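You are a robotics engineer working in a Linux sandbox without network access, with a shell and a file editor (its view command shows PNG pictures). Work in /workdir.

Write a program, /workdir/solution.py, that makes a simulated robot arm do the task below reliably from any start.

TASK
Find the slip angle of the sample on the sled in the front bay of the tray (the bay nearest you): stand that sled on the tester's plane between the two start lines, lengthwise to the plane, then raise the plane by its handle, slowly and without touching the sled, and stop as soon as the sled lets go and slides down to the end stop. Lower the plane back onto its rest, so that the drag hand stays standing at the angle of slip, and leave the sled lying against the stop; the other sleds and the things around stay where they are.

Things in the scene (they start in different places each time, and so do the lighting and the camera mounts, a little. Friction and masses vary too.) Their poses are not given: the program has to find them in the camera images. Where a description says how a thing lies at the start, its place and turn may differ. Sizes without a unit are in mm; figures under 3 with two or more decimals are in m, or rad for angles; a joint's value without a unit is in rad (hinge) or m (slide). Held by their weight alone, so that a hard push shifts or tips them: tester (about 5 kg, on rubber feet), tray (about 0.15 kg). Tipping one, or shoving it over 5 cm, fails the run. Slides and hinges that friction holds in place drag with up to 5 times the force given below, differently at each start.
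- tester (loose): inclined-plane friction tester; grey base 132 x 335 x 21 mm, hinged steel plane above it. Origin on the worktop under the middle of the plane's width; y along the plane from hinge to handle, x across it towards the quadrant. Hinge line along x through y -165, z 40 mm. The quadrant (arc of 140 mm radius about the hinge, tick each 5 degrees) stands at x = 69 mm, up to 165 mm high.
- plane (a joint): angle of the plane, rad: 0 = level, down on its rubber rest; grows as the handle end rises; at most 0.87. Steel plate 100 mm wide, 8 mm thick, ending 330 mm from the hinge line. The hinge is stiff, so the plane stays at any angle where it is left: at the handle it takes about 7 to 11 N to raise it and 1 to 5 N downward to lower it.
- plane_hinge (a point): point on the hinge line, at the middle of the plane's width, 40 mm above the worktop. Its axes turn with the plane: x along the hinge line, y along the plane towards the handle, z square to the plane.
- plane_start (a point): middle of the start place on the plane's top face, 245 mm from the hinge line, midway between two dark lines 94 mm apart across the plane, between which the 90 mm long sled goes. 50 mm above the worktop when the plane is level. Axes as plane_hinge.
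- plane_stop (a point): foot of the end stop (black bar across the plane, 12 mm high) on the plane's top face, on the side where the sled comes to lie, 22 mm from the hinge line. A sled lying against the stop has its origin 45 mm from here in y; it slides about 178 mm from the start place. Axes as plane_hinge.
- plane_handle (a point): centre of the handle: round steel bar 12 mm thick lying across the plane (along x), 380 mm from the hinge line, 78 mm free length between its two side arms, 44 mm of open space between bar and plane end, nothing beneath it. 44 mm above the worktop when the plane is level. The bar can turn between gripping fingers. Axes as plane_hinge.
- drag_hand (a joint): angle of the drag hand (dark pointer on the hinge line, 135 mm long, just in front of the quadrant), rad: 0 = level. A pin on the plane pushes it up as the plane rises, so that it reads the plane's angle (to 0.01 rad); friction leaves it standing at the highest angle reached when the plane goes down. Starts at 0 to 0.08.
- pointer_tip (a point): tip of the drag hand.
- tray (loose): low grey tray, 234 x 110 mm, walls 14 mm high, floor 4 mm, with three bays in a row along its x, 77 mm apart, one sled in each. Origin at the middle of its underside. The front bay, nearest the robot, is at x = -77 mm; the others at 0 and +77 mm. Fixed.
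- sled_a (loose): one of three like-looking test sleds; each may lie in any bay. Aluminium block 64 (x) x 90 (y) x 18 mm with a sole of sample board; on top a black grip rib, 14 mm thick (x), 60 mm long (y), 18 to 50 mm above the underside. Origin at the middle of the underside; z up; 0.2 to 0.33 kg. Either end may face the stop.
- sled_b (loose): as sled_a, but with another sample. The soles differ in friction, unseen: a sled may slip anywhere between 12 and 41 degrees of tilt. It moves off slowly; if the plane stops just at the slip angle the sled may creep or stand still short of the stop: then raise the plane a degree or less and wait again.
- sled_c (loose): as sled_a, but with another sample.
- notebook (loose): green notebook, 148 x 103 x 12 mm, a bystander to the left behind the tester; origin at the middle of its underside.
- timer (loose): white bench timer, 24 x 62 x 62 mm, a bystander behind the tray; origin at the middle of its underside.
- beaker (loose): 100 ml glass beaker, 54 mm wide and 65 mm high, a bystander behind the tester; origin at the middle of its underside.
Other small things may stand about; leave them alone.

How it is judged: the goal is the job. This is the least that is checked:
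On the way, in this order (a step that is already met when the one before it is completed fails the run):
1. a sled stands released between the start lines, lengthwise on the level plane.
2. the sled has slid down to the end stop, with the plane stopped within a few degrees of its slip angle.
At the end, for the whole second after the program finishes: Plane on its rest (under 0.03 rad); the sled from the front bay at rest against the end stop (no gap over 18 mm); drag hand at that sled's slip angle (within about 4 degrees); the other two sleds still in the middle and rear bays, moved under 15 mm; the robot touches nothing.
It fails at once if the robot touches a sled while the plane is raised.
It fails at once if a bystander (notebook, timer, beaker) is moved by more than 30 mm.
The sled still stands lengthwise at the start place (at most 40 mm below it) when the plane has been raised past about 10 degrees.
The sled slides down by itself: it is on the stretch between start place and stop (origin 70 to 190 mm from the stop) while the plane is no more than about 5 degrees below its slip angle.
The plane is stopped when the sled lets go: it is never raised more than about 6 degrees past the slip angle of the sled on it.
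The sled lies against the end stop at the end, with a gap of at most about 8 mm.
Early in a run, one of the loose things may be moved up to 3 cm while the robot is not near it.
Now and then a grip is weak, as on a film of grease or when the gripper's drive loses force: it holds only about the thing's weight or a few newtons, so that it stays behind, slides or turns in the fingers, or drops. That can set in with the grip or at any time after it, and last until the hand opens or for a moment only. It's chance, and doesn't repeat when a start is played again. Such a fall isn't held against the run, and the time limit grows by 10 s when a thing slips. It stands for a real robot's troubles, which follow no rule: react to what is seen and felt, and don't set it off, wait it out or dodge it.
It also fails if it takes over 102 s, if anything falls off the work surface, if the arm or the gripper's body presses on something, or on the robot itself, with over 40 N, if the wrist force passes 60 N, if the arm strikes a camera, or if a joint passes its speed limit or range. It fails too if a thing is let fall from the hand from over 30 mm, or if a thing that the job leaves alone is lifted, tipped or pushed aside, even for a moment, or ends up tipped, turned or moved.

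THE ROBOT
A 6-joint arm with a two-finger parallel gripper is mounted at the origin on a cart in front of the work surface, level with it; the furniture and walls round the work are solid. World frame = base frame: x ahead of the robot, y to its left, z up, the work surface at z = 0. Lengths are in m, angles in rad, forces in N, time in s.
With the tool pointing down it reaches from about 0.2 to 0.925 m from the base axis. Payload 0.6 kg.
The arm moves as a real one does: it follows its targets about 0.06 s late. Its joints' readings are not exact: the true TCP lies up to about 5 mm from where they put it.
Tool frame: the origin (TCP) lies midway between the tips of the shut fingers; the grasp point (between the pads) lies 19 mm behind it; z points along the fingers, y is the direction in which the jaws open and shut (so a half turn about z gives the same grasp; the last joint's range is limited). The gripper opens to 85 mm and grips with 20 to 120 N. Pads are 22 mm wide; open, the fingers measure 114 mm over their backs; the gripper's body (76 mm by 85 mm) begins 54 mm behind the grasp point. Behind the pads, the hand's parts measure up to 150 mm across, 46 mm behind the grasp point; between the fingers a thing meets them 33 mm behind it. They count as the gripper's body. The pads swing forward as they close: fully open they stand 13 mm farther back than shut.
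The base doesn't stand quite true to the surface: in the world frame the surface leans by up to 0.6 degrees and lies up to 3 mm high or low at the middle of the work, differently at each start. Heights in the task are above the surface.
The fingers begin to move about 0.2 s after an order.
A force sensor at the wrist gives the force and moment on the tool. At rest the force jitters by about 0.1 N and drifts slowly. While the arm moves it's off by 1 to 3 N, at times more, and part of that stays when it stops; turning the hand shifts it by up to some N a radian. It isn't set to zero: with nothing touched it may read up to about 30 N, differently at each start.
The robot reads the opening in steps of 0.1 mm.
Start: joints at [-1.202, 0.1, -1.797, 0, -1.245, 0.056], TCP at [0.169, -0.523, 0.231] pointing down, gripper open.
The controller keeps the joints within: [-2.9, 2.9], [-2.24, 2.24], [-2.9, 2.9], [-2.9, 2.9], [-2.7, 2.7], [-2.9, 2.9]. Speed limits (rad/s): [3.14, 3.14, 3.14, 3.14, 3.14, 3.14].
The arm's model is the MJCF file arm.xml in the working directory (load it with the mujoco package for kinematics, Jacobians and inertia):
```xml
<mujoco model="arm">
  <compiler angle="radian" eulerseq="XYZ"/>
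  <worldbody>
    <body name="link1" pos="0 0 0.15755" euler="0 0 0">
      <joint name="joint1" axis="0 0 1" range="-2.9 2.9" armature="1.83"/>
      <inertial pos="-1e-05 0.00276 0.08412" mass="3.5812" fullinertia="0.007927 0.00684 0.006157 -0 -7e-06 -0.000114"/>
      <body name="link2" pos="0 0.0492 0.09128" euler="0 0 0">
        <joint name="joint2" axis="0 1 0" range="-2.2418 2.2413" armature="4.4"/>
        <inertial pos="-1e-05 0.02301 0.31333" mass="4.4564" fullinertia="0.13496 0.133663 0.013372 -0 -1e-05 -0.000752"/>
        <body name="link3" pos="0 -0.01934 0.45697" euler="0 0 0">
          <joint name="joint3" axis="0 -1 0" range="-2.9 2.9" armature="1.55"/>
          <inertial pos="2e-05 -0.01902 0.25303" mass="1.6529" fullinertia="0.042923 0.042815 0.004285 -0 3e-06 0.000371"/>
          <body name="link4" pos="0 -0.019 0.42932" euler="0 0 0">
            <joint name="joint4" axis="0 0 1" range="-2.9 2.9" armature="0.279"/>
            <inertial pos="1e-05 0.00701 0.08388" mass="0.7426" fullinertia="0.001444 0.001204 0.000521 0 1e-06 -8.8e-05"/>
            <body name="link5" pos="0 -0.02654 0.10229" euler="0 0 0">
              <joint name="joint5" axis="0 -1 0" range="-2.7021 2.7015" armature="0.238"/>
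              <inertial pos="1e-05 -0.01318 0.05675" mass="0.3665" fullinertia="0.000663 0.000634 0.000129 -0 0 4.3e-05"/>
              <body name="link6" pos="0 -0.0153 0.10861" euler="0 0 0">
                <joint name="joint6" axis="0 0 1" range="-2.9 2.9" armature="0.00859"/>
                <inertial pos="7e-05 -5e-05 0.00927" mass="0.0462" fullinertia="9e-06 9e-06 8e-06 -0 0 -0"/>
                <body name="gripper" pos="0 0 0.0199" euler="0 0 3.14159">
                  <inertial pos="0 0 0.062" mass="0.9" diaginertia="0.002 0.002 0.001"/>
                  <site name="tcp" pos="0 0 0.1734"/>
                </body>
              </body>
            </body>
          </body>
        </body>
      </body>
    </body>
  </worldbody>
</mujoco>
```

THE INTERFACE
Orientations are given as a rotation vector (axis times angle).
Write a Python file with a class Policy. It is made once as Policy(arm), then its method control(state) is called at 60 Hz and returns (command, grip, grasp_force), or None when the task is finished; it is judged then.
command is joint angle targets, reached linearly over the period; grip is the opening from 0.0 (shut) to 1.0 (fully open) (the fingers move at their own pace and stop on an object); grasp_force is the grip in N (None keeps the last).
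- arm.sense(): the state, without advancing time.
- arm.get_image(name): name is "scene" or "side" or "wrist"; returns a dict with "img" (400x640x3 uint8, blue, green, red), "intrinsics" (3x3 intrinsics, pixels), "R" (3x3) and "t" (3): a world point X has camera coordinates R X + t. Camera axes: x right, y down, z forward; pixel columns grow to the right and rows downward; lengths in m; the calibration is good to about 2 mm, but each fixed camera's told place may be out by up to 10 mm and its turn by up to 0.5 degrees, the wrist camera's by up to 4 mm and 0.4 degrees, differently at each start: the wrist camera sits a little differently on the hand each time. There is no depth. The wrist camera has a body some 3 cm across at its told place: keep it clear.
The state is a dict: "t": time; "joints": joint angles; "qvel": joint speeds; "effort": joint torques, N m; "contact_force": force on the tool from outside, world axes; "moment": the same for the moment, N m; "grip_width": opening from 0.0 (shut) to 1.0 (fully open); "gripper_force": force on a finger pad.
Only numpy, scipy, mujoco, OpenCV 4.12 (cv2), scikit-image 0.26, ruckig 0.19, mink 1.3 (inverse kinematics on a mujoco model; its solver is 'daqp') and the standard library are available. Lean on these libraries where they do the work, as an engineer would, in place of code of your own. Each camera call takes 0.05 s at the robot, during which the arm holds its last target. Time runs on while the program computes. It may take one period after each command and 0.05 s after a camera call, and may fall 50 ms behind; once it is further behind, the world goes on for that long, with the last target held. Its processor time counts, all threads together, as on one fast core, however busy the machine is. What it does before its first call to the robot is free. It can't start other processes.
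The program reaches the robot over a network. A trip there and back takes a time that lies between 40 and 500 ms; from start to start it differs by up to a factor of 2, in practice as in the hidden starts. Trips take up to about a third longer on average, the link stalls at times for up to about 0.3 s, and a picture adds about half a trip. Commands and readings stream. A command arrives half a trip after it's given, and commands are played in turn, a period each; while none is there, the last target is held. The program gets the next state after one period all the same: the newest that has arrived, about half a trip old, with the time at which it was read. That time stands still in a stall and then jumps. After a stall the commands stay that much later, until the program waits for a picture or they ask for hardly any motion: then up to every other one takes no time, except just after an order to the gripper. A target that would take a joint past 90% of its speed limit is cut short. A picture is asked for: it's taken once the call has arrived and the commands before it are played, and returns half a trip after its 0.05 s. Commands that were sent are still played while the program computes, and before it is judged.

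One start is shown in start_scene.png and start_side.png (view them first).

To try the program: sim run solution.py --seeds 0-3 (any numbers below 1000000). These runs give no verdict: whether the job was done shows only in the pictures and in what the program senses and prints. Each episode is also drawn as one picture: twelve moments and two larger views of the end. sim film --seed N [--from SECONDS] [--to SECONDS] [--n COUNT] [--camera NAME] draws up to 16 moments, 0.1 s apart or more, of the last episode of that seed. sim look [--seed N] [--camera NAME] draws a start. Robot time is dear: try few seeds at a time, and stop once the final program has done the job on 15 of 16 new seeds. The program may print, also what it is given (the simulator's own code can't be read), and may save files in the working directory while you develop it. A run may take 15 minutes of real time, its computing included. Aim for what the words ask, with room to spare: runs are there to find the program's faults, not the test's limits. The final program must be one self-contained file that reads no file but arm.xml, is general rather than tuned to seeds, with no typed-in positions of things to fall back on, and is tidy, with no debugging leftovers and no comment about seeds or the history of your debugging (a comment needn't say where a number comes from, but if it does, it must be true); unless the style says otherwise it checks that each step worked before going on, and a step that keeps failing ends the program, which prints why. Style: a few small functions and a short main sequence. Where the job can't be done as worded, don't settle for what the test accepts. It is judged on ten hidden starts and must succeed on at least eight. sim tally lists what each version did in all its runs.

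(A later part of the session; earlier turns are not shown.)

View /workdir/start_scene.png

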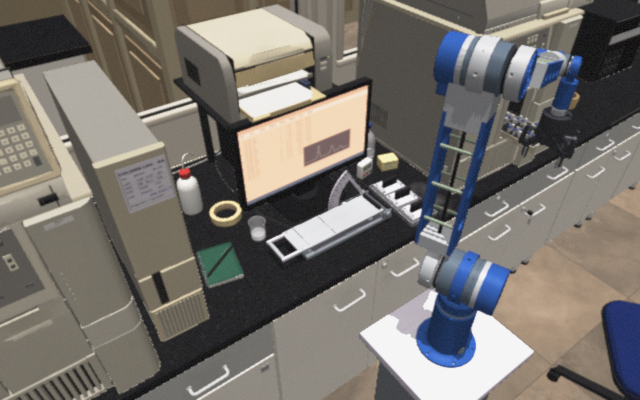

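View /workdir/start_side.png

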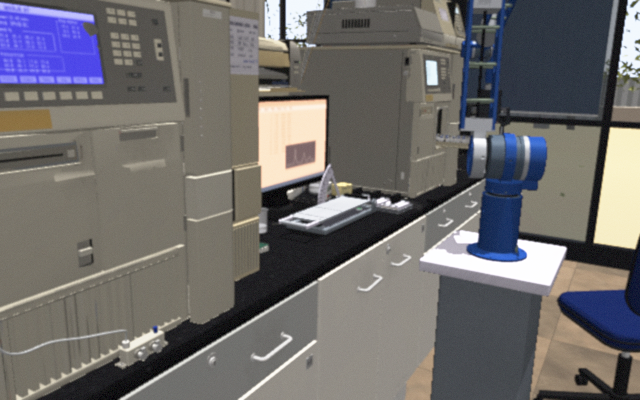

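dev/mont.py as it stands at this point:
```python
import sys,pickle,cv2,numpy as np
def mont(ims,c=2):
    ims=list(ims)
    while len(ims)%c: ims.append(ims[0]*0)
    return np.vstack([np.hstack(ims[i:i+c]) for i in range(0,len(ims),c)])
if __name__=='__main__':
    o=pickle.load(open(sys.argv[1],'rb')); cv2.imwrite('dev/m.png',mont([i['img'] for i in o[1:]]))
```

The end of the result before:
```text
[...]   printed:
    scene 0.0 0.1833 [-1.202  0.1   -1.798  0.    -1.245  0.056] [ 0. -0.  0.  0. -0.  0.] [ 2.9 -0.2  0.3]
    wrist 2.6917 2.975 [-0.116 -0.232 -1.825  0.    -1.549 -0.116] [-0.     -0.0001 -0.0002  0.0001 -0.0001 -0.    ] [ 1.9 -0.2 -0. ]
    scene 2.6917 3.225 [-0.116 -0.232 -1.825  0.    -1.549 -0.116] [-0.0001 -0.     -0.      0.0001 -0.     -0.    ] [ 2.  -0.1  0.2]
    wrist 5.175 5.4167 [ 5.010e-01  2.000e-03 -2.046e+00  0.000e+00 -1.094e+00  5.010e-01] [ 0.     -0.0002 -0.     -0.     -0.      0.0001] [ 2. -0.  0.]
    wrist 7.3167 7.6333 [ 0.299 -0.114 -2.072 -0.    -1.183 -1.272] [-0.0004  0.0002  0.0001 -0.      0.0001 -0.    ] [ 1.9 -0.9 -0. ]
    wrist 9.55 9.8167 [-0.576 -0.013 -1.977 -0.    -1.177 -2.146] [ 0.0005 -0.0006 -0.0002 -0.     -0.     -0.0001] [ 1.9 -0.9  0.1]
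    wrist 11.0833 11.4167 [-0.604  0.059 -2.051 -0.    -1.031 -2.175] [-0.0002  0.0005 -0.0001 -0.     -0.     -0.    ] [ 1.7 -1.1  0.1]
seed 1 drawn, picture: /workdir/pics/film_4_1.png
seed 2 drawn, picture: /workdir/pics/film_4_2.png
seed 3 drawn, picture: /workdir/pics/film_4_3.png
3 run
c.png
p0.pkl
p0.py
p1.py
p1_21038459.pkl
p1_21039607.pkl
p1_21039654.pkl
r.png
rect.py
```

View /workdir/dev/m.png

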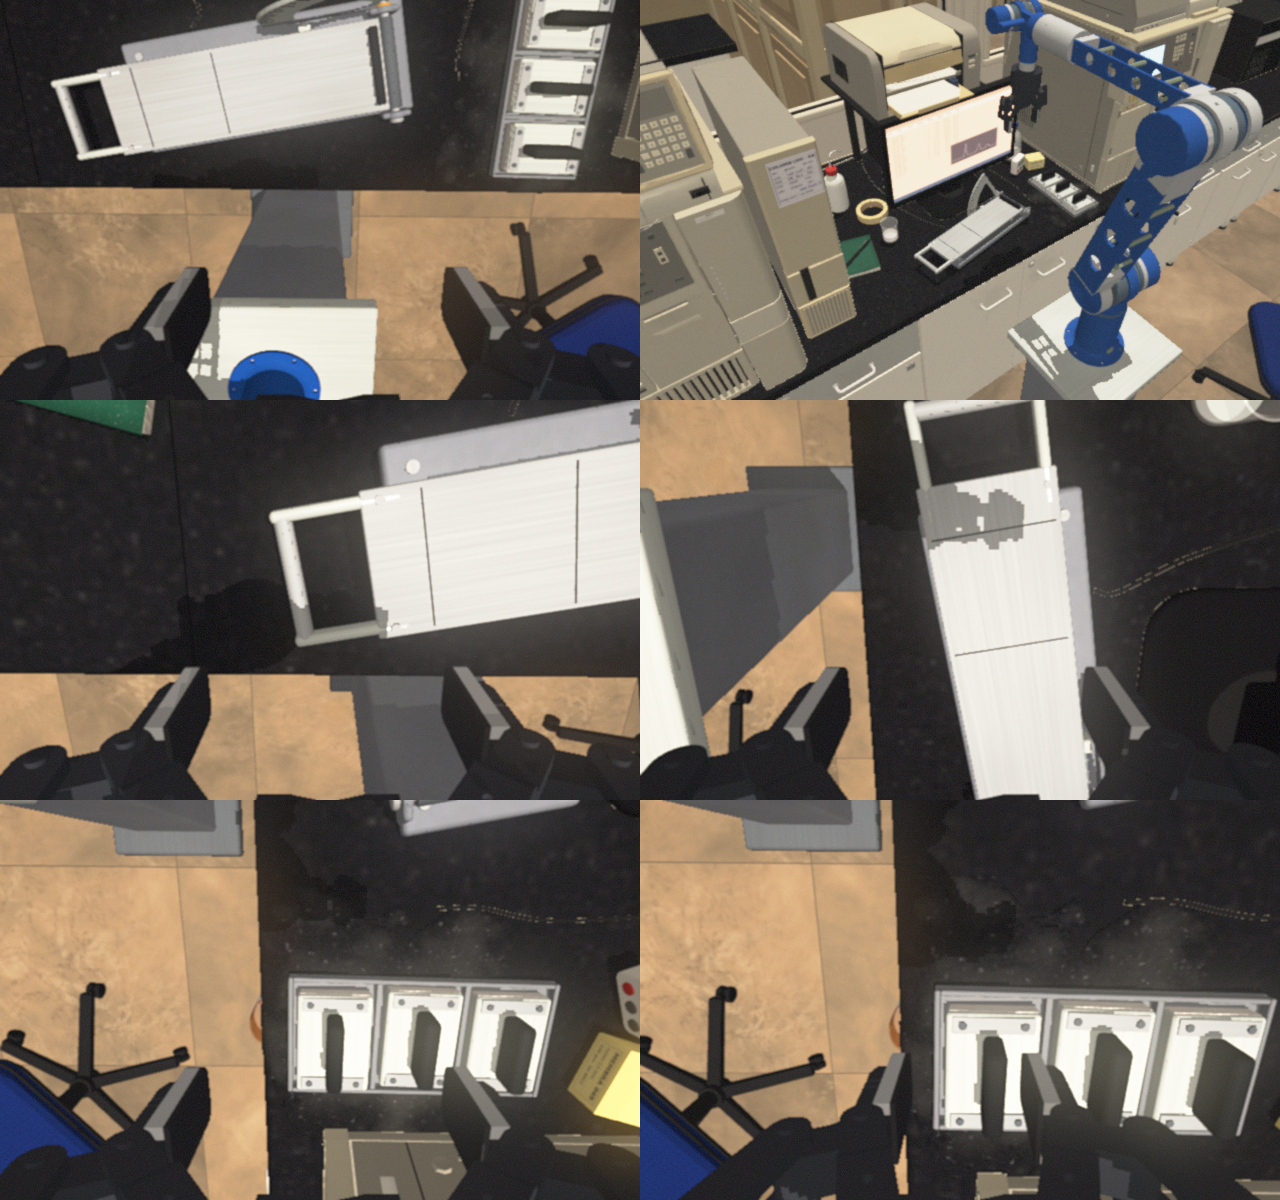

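```bash
cd /workdir; cat > dev/v.py <<'E'
import pickle,cv2,glob,numpy as np
from mont import mont
fs=sorted(glob.glob('dev/p1_*.pkl')); O=[pickle.load(open(f,'rb')) for f in fs]
cv2.imwrite('dev/m.png',mont([O[k][i]['img'] for i in (1,3,4,6) for k in (1,2)]))
z=lambda a:cv2.resize(a,None,fx=4,fy=4,interpolation=cv2.INTER_CUBIC)
cv2.imwrite('dev/c.png',np.vstack([z(O[0][5]['img'][165:305,270:570]),z(O[1][6]['img'][165:355,270:570])]))
E
python dev/v.py
```

View /workdir/dev/m.png

View /workdir/dev/c.png

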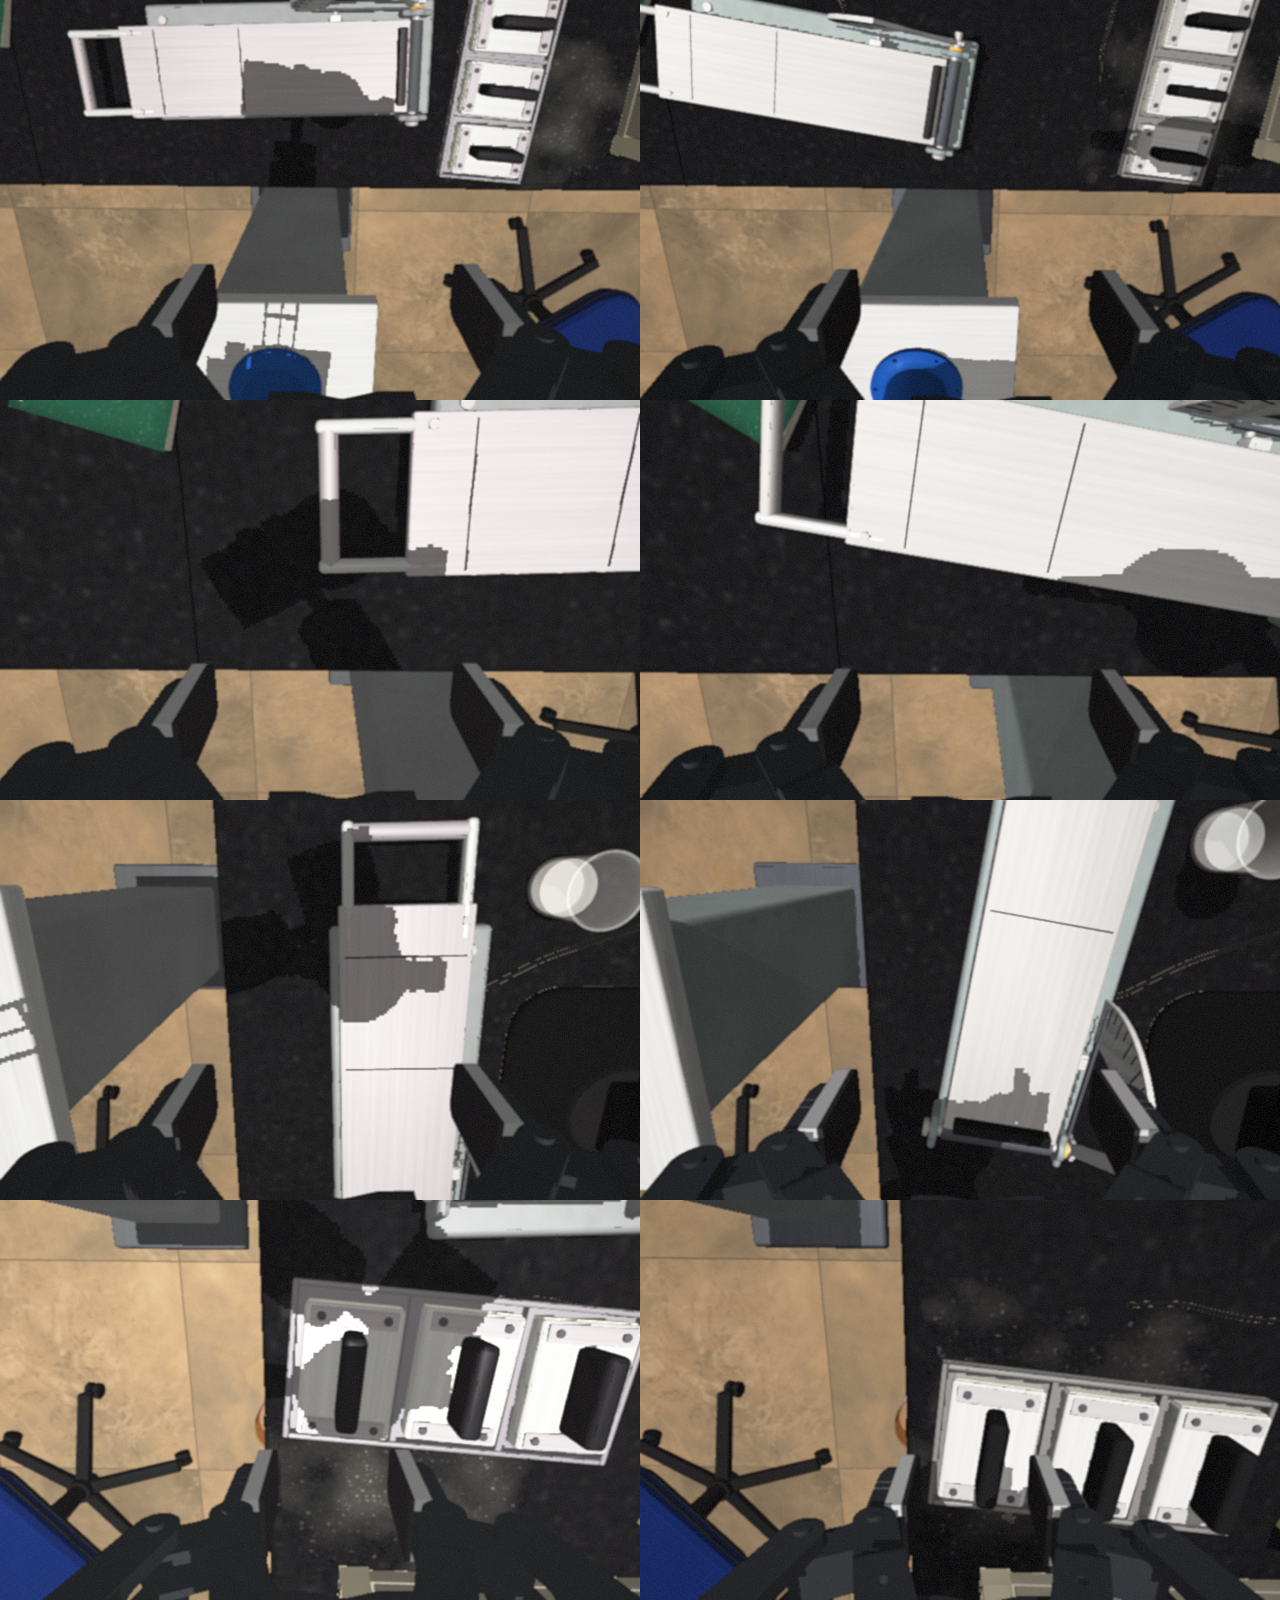

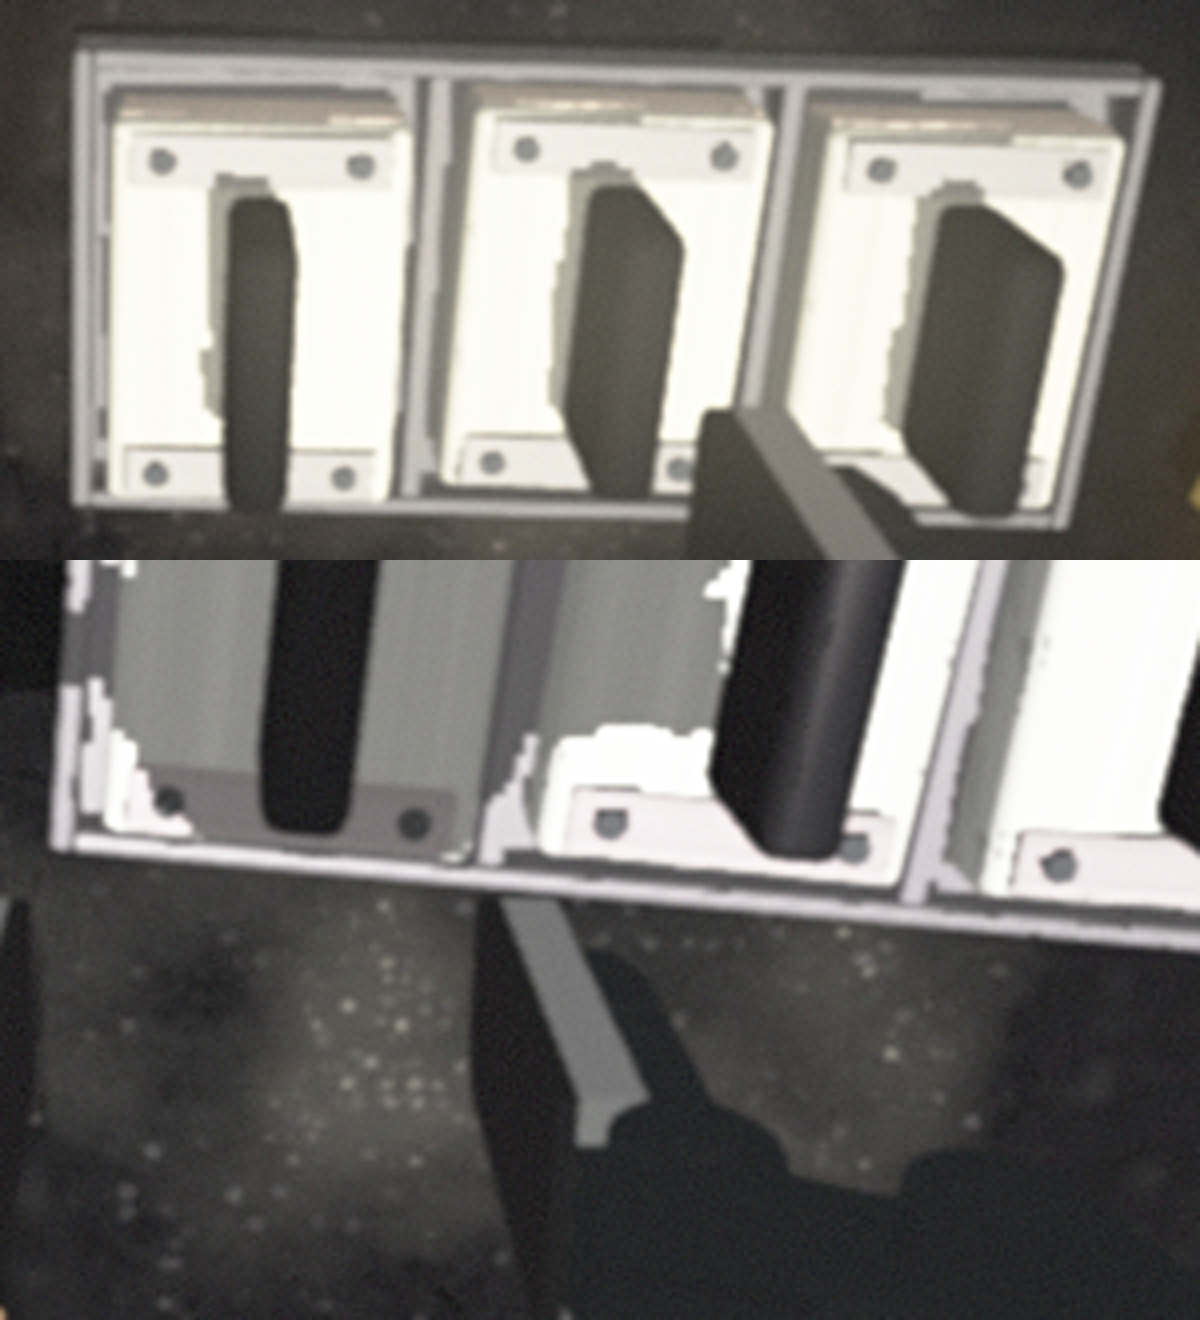

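```bash
cd /workdir; cat > dev/v.py <<'E'
import pickle,cv2,glob,numpy as np
from mont import mont
fs=sorted(glob.glob('dev/p1_*.pkl')); O=[pickle.load(open(f,'rb')) for f in fs]
def ortho(im,cx,cy,z,hx,hy,s):
    xs=cx+hx-np.arange(int(2*hx/s))*s; ys=cy+hy-np.arange(int(2*hy/s))*s
    X,Y=np.meshgrid(xs,ys,indexing='ij'); P=np.stack([X,Y,0*X+z],-1)
    q=(P@im['R'].T+im['t'])@im['intrinsics'].T
    return cv2.remap(im['img'],(q[...,0]/q[...,2]).astype('f4'),(q[...,1]/q[...,2]).astype('f4'),cv2.INTER_CUBIC)
cv2.imwrite('dev/m.png',mont([ortho(o[1],0.45,0,0.05,0.15,0.4,0.0005) for o in O],1))
cv2.imwrite('dev/c.png',mont([ortho(o[i],0.38,-0.31,0.023,0.07,0.1,0.00025) for o in O for i in (5,6)],2))
for o in O: print(o[1]['intrinsics'].round(1).tolist())
E
python dev/v.py
```

View /workdir/dev/m.png

View /workdir/dev/c.png

```text
[[397.6, 0.0, 324.0], [0.0, 397.6, 190.3], [0.0, 0.0, 1.0]]
[[397.6, 0.0, 324.0], [0.0, 397.6, 190.3], [0.0, 0.0, 1.0]]
[[397.6, 0.0, 324.0], [0.0, 397.6, 190.3], [0.0, 0.0, 1.0]]
```

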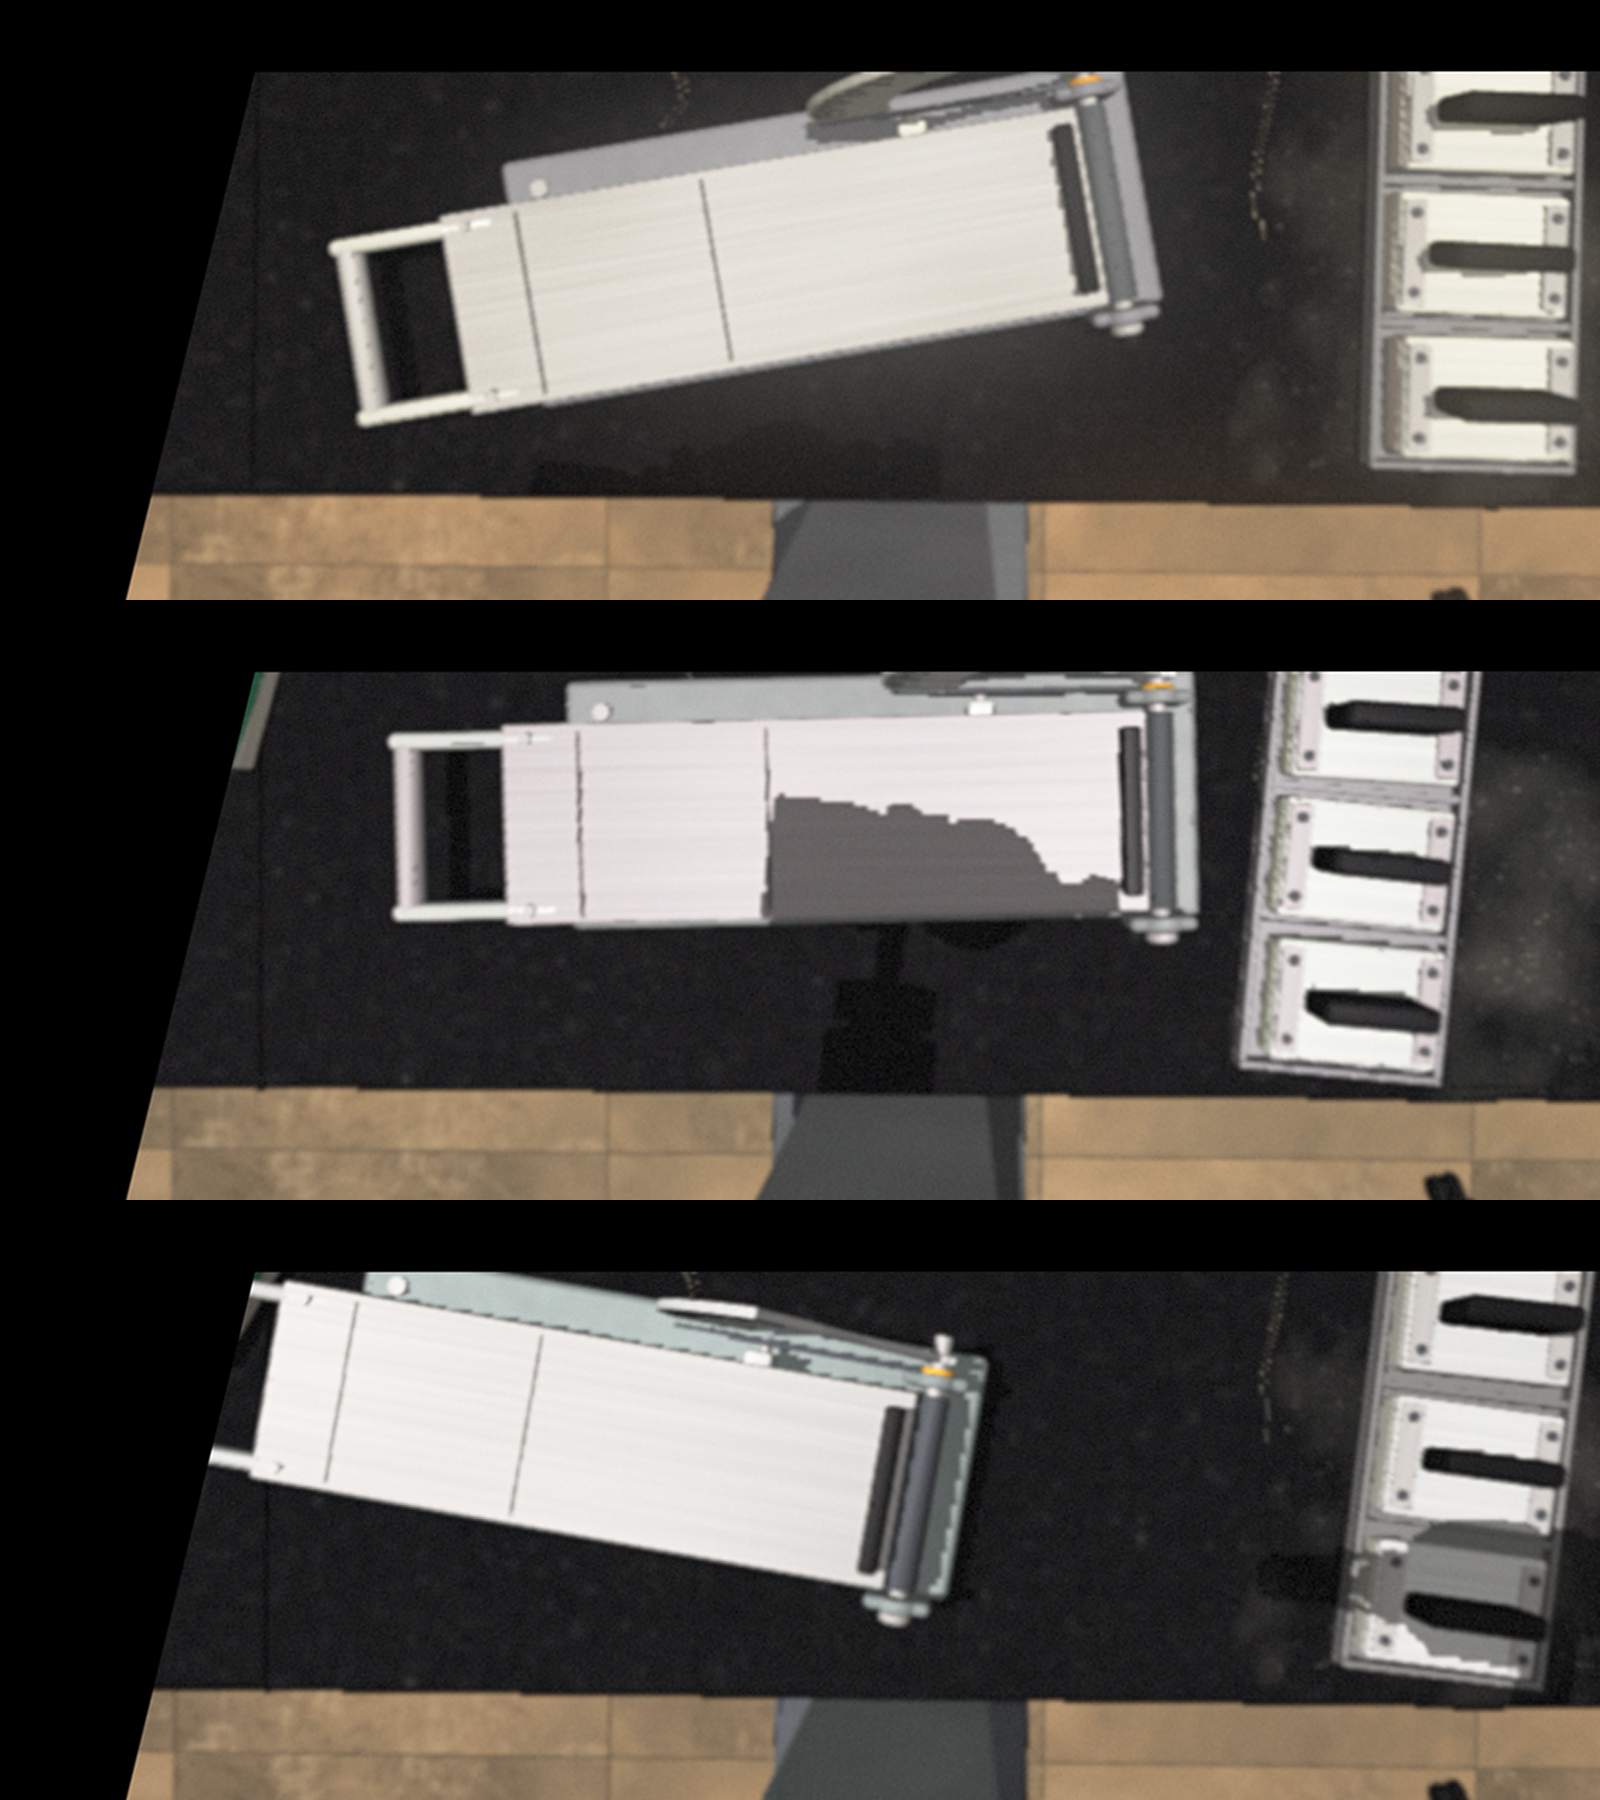

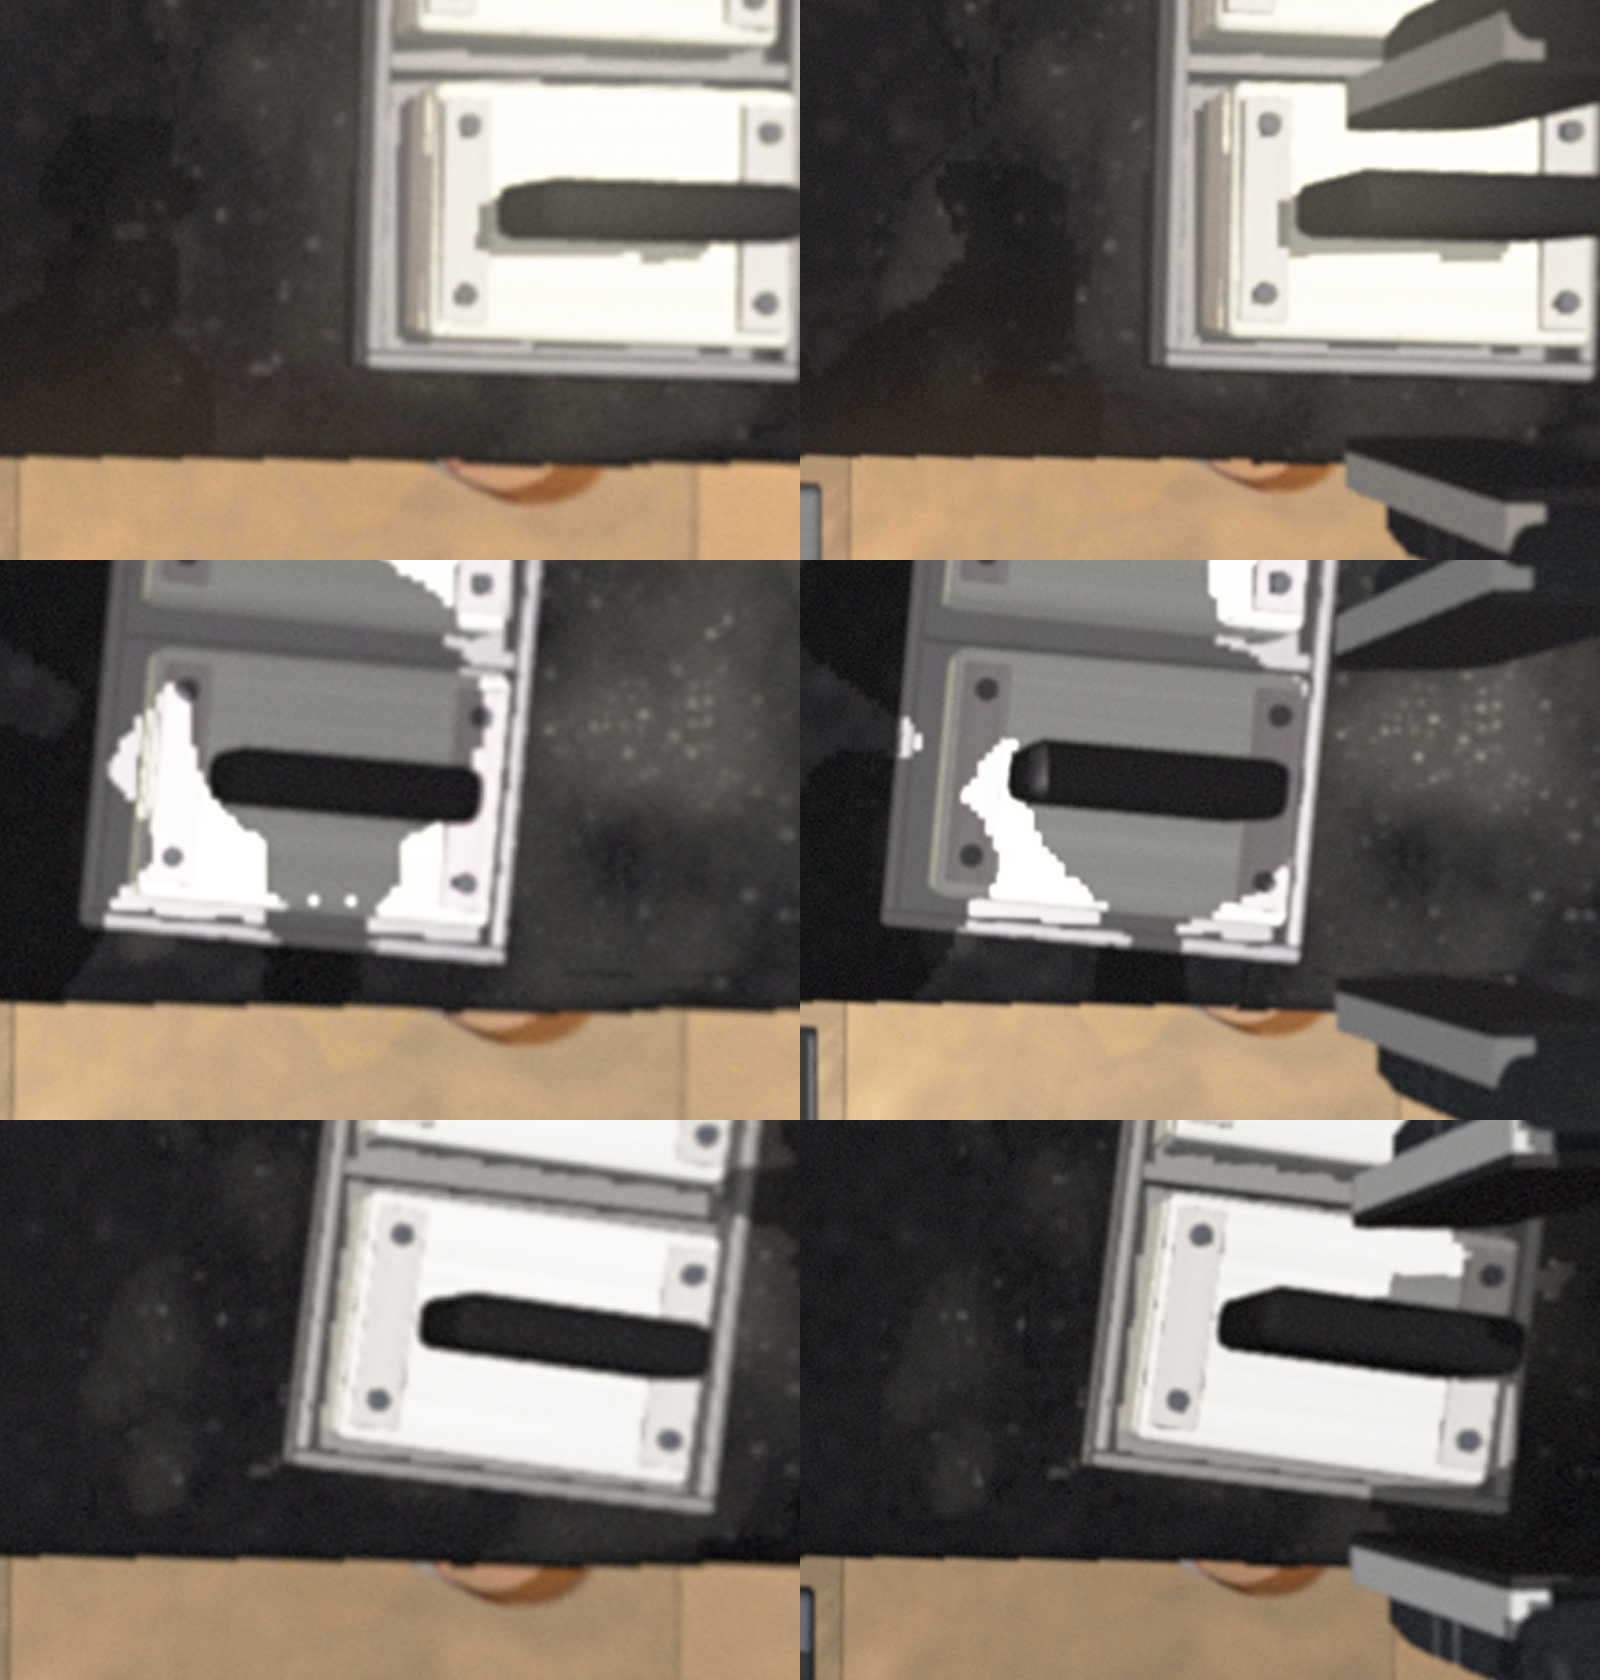

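```bash
cd /workdir; cat > dev/a_vision.py <<'E'
"""Finds the slip angle of the front sled on an inclined-plane friction tester.

Poses are 4x4 matrices. The tester's frame lies on the hinge line: x along it, y to the handle.
"""
import itertools

import cv2
import mink
import mujoco
import numpy as np
import ruckig
from scipy.optimize import least_squares
from scipy.spatial import cKDTree
from scipy.spatial.transform import Rotation

PERIOD = 1 / 60
DEG = np.pi / 180
STROKE = 0.085

# Tester, in the plane's frame.
HINGE_HEIGHT = 0.040
FACE_Z, BAR_Z = 0.010, 0.004
STOP_Y, START_Y, END_Y, BAR_Y = 0.022, 0.245, 0.330, 0.380
LINE_Y = START_Y + 0.047
# Stripes seen from above: (axis across the stripe, centre, z, width, from, to, +1 bright / -1 dark).
UPPER_LINE = (1, LINE_Y, FACE_Z, 0.0015, -0.042, 0.042, -1)
LOWER_LINE = (1, START_Y - 0.047, FACE_Z, 0.0015, -0.042, 0.042, -1)
HANDLE = [(1, BAR_Y, BAR_Z, 0.012, -0.034, 0.034, 1),
          (0, -0.043, BAR_Z, 0.008, 0.336, 0.370, 1),
          (0, 0.043, BAR_Z, 0.008, 0.336, 0.370, 1)]

# Sled, in its own frame. Four dark screws stand in the corners of its top face.
SLED_HALF_LENGTH = 0.045
SCREW_X, SCREW_Y, SCREW_Z = 0.021, 0.037, 0.020
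SCREWS = np.array([[x * SCREW_X, y * SCREW_Y, SCREW_Z] for x, y in [(-1, -1), (-1, 1), (1, 1), (1, -1)]])
RIB_TOP = 0.050
TRAY_FLOOR = 0.004


class Failure(Exception):
    """A step that cannot be made to work."""


# ---------------------------------------------------------------- geometry

def pose(x=0.0, y=0.0, z=0.0, yaw=0.0, tilt=0.0):
    """Shift, then turn about z, then tilt about the new x."""
    T = np.eye(4)
    T[:3, :3] = Rotation.from_euler('ZX', [yaw, tilt]).as_matrix()
    T[:3, 3] = x, y, z
    return T


def apply(T, points):
    return np.asarray(points) @ T[:3, :3].T + T[:3, 3]


def relative(frame, T):
    return np.linalg.inv(frame) @ T


def yaw_of(T):
    return np.arctan2(T[1, 0], T[0, 0])


# ---------------------------------------------------------------- vision

class View:
    """A calibrated picture as log brightness, so that contrasts are the same in light and shadow."""

    def __init__(self, shot, rows=None):
        grey = cv2.cvtColor(shot['img'][:rows], cv2.COLOR_BGR2GRAY)
        self.image = np.log(grey.astype(np.float32) + 5)
        self.projection = shot['intrinsics'] @ np.column_stack([shot['R'], shot['t']])
        self.eye = -shot['R'].T @ shot['t']

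    def sample(self, frame, xs, ys, z):
        """The picture on a grid in a plane of `frame`, indexed [x, y]; NaN where it is not seen."""
        P = self.projection @ frame
        u, v, w = (np.add.outer(row[0] * np.asarray(xs), row[1] * np.asarray(ys)) + row[2] * z + row[3]
                   for row in P)
        return cv2.remap(self.image, (u / w).astype(np.float32), (v / w).astype(np.float32),
                         cv2.INTER_LINEAR, borderValue=np.nan)

    def onto(self, frame, points, z):
        """Where the sight lines through world points meet the plane at height z of `frame`."""
        inverse = np.linalg.inv(frame)
        eye, points = apply(inverse, self.eye), apply(inverse, points)
        return eye + (points - eye) * ((z - eye[2]) / (points[..., 2] - eye[2]))[..., None]


def brightness(patch):
    """-1 for the black worktop, +1 for metal even in shadow, 0 where nothing is seen."""
    return np.nan_to_num(np.clip((patch - np.log(75)) / 0.35, -1, 1))


def tester_pattern(xs, ys):
    """Expected brightness of the level tester from above, weighted towards its handle."""
    x, y = np.meshgrid(np.abs(xs), ys, indexing='ij')
    pattern = np.zeros(x.shape, np.float32)
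    pattern[(x < 0.050) & (y > STOP_Y) & (y < END_Y)] = 0.3
    pattern[(x > 0.082) & (y > 0.150)] = -0.3
    pattern[(x < 0.042) & (y > STOP_Y - 0.008) & (y < STOP_Y)] = -1
    pattern[(x < 0.062) & (y > END_Y)] = -1
    pattern[(x < 0.047) & (y > END_Y) & (y < BAR_Y + 0.006) & ((x > 0.039) | (y > BAR_Y - 0.006))] = 2
    return pattern


def match_tester(view, guess, reach, turn, step=0.002):
    """Best match of the level tester within `reach` (x, y) and `turn` of a guess."""
    xs, ys = np.arange(-0.100, 0.101, step), np.arange(0.0, 0.401, step)
    pattern = tester_pattern(xs, ys)
    dx, dy = (step * np.arange(-round(r / step), round(r / step) + 1) for r in reach)
    wide_x = xs[0] + dx[0] + step * np.arange(len(xs) + len(dx) - 1)
    wide_y = ys[0] + dy[0] + step * np.arange(len(ys) + len(dy) - 1)
    matches = []
    for yaw in np.arange(-turn, turn + 1e-6, 2 * DEG):
        frame = guess @ pose(y=START_Y, yaw=yaw) @ pose(y=-START_Y)
        patch = brightness(view.sample(frame, wide_x, wide_y, BAR_Z))
        _, score, _, (j, i) = cv2.minMaxLoc(cv2.matchTemplate(patch, pattern, cv2.TM_CCORR))
        matches.append((score, frame @ pose(dx[i], dy[j])))
    return max(matches, key=lambda match: match[0])[1]


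def trace_stripe(view, frame, stripe, reach, step=0.00025):
    """World points along the middle of a stripe that is expected within `reach` of its place."""
    axis, centre, z, width, start, end, sign = stripe
    half, flank = round(width / 2 / step), round(0.0015 / step)
    margin = reach + (half + 2 * flank) * step
    across = centre + np.arange(-margin, margin, step)
    points = []
    for along in np.split(np.linspace(start, end, 48), 6):
        patch = view.sample(frame, across, along, z).T if axis == 0 else view.sample(frame, along, across, z)
        profile = sign * (np.minimum(patch, np.log(110)) if sign > 0 else patch).mean(axis=0)
        rise = profile[flank:] - profile[:-flank]
        up, down = rise[:-2 * half], -rise[2 * half:]
        response = np.nan_to_num(np.where(np.minimum(up, down) > 0.06, up + down, 0))
        k = np.argmax(response)
        if response[k] > 0.25:
            near = slice(max(k - 3, 0), k + 4)
            middle = np.average(across[:len(response)][near], weights=response[near]) + (half + flank / 2) * step
            points.append([middle, along.mean(), z] if axis == 0 else [along.mean(), middle, z])
    return apply(frame, np.reshape(points, (-1, 3)))


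def fit_stripes(view, frame, stripes, spread, reach=0.008):
    """Refines the plane's pose; `spread` is the doubt in x, y, z, yaw and tilt. None if it does not fit."""
    def moved(p):
        x, y, z, yaw, tilt = p * spread
        return frame @ pose(x, y + LINE_Y, z, yaw) @ pose(y=-LINE_Y, tilt=tilt)

    def misses(p):
        return np.concatenate([view.onto(moved(p), points, z)[:, axis] - centre
                               for (axis, centre, z, *_), points in zip(stripes, traces)])

    p = np.zeros(5)
    for reach in (reach, 0.002):
        traces = [trace_stripe(view, moved(p), stripe, reach) for stripe in stripes]
        if sum(map(len, traces)) < 3 * len(stripes):
            return None
        p = least_squares(lambda p: np.r_[misses(p) / 0.0004, p], p, loss='soft_l1', max_nfev=30).x
    return moved(p) if np.sum(np.abs(misses(p)) < 0.0012) >= 3 * len(stripes) else None


def find_tester(view, guess, reach, turn, stripes):
    return fit_stripes(view, match_tester(view, guess, reach, turn), stripes, [0.01, 0.01, 0.003, 0.03, 0])


def dark_spots(view, frame, reach, z, step=0.0006):
    """Screw-sized dark spots on metal, strongest first: positions in `frame`, and strengths."""
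    xs, ys = (np.arange(-r, r, step) for r in reach)
    patch = view.sample(frame, xs, ys, z)
    sigma = 0.0018 / step
    smooth = cv2.GaussianBlur(patch, (0, 0), sigma)
    xx, yy, xy = (cv2.Sobel(smooth, -1, *order) * sigma ** 2 / 4 for order in [(2, 0), (0, 2), (1, 1)])
    strength = np.nan_to_num((xx + yy) / 2 - np.hypot((xx - yy) / 2, xy))
    on_metal = cv2.blur(brightness(patch), (21, 21)) > 0
    i, j = np.nonzero((strength == cv2.dilate(strength, np.ones((9, 9)))) & (strength > 0.035) & on_metal)
    order = np.argsort(-strength[i, j])[:150]
    i, j = i[order], j[order]

    def peak(before, after):
        return step * (before - after) / (2 * (before + after - 2 * strength[i, j]) - 1e-9)

    padded = np.pad(strength, 1)
    x = xs[i] + peak(padded[i, j + 1], padded[i + 2, j + 1])
    y = ys[j] + peak(padded[i + 1, j], padded[i + 1, j + 2])
    return np.column_stack([x, y, np.full(len(x), z)]), strength[i, j]


def fit_sled(view, guess, screws, seen, height_doubt):
    """Level sled pose that puts its screws on the sight lines through `seen`, and the worst miss."""
    def misses(p):
        return (view.onto(guess @ pose(*p), seen, SCREW_Z) - screws)[:, :2].ravel()

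    p = least_squares(lambda p: np.r_[misses(p), p[2] * 0.0004 / height_doubt], np.zeros(4), method='lm').x
    return guess @ pose(*p), np.abs(misses(p)).max()


def has_rib(view, sled):
    """Whether a black rib stands on a metal block at this pose."""
    along = np.linspace(-0.022, 0.022, 12)
    rib = view.sample(sled, [-0.002, 0.002], along, RIB_TOP - 0.008)
    block = view.sample(sled, [-0.026, 0.026], along, SCREW_Z)
    return np.mean(np.fmax(*block) - rib > 0.45) > 0.85


def find_sleds(view, frame, reach, height_doubt=0.003):
    """Sleds standing about on the xy plane of `frame`, each turned within 90 degrees of it."""
    spots, strength = dark_spots(view, frame, reach, SCREW_Z)
    if len(spots) < 3:
        return []
    tree = cKDTree(spots)
    slack = 0.003 + 0.4 * height_doubt
    candidates = {}
    for a, b in itertools.permutations(range(len(spots)), 2):
        side = spots[b] - spots[a]
        if abs(np.hypot(side[0], side[1]) - 2 * SCREW_Y) > slack:
            continue
        across = np.array([side[1], -side[0], 0]) * SCREW_X / SCREW_Y
        distance, index = tree.query([spots[a], spots[b], spots[b] + across, spots[a] + across])
        found = distance < 0.003
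        if found.sum() >= 3:
            guess = pose(*(spots[a] + (side + across) / 2)[:2], yaw=np.arctan2(across[1], across[0]))
            candidates[frozenset(index[found])] = (frame @ guess, found, index[found])
    sleds = []
    for guess, found, index in sorted(candidates.values(), key=lambda c: -np.minimum(strength[c[2]], 0.1).sum()):
        if any(np.linalg.norm((guess - sled)[:2, 3]) < 0.055 for sled in sleds) or not has_rib(view, guess):
            continue
        sled, miss = fit_sled(view, guess, SCREWS[found], apply(frame, spots[index]), height_doubt)
        if miss < 0.002:
            sleds.append(sled if relative(frame, sled)[0, 0] > 0 else sled @ pose(yaw=np.pi))
    return sleds


def find_sled_end(view, guess):
    """Pose of a sled near `guess`, turned like it, from the two screws at its +y end; or None."""
    frame = guess @ pose(y=SCREW_Y)
    spots, strength = dark_spots(view, frame, (0.040, 0.025), SCREW_Z)
    pairs = [(min(strength[a], strength[b]), a, b) for a, b in itertools.permutations(range(len(spots)), 2)
             if np.all(np.abs(spots[b] - spots[a] - [2 * SCREW_X, 0, 0]) < [0.005, 0.003, 1])
             and abs(spots[a, 0] + spots[b, 0]) < 0.016]
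    if not pairs:
        return None
    _, a, b = max(pairs)
    middle, spacing = (spots[a] + spots[b]) / 2, np.linalg.norm(spots[b] - spots[a])
    eye = apply(np.linalg.inv(frame), view.eye)
    return guess @ pose(*(eye + (middle - eye) * 2 * SCREW_X / spacing - [0, 0, SCREW_Z]))
E
cat > dev/t1.py <<'E'
import pickle,glob,time
from a_vision import *
np.set_printoptions(precision=4,suppress=True)
f=lambda T: None if T is None else np.r_[T[:3,3]*1000,yaw_of(T)/DEG].round(1)
for fn in sorted(glob.glob('dev/p1_*.pkl')):
    o=pickle.load(open(fn,'rb')); print(fn)
    t=time.time(); v=View(o[1],260); g=pose(0.45,-0.15,0.04)
    c=match_tester(v,g,(0.14,0.2),40*DEG); print('coarse',f(c),time.time()-t)
    T=find_tester(v,g,(0.14,0.2),40*DEG,HANDLE+[UPPER_LINE,LOWER_LINE]); print('fine',f(T),time.time()-t)
    if T is None: T=c
    for i in (3,4):
        print(i,f(find_tester(View(o[i],260),T,(0.04,0.04),10*DEG,HANDLE+[UPPER_LINE,LOWER_LINE])),f(find_tester(View(o[i],260),T,(0.04,0.04),10*DEG,HANDLE)))
    for i in (1,5,6):
        t=time.time(); v=View(o[i]); S=find_sleds(v,pose(0.45,0,0.004),(0.2,0.48)); print(i,[f(s) for s in S],round(time.time()-t,3))
        if i>1:
          s=min(S,key=lambda s:s[0,3]); print('   end',f(find_sled_end(v,s)), dark_spots(v,s,(0.04,0.055),SCREW_Z)[1].round(2))
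E
python dev/t1.py
```

```text
dev/p1_21038459.pkl
Traceback (most recent call last):
  File "/workdir/dev/t1.py", line 8, in <module>
    c=match_tester(v,g,(0.14,0.2),40*DEG); print('coarse',f(c),time.time()-t)
  File "/workdir/dev/a_vision.py", line 120, in match_tester
    _, score, _, (j, i) = cv2.minMaxLoc(cv2.matchTemplate(patch, pattern, cv2.TM_CCORR))
                                        ~~~~~~~~~~~~~~~~~^^^^^^^^^^^^^^^^^^^^^^^^^^^^^^
cv2.error: OpenCV(4.12.0) /io/opencv/modules/imgproc/src/templmatch.cpp:1168: error: (-215:Assertion failed) (depth == CV_8U || depth == CV_32F) && type == _templ.type() && _img.dims() <= 2 in function 'matchTemplate'
```

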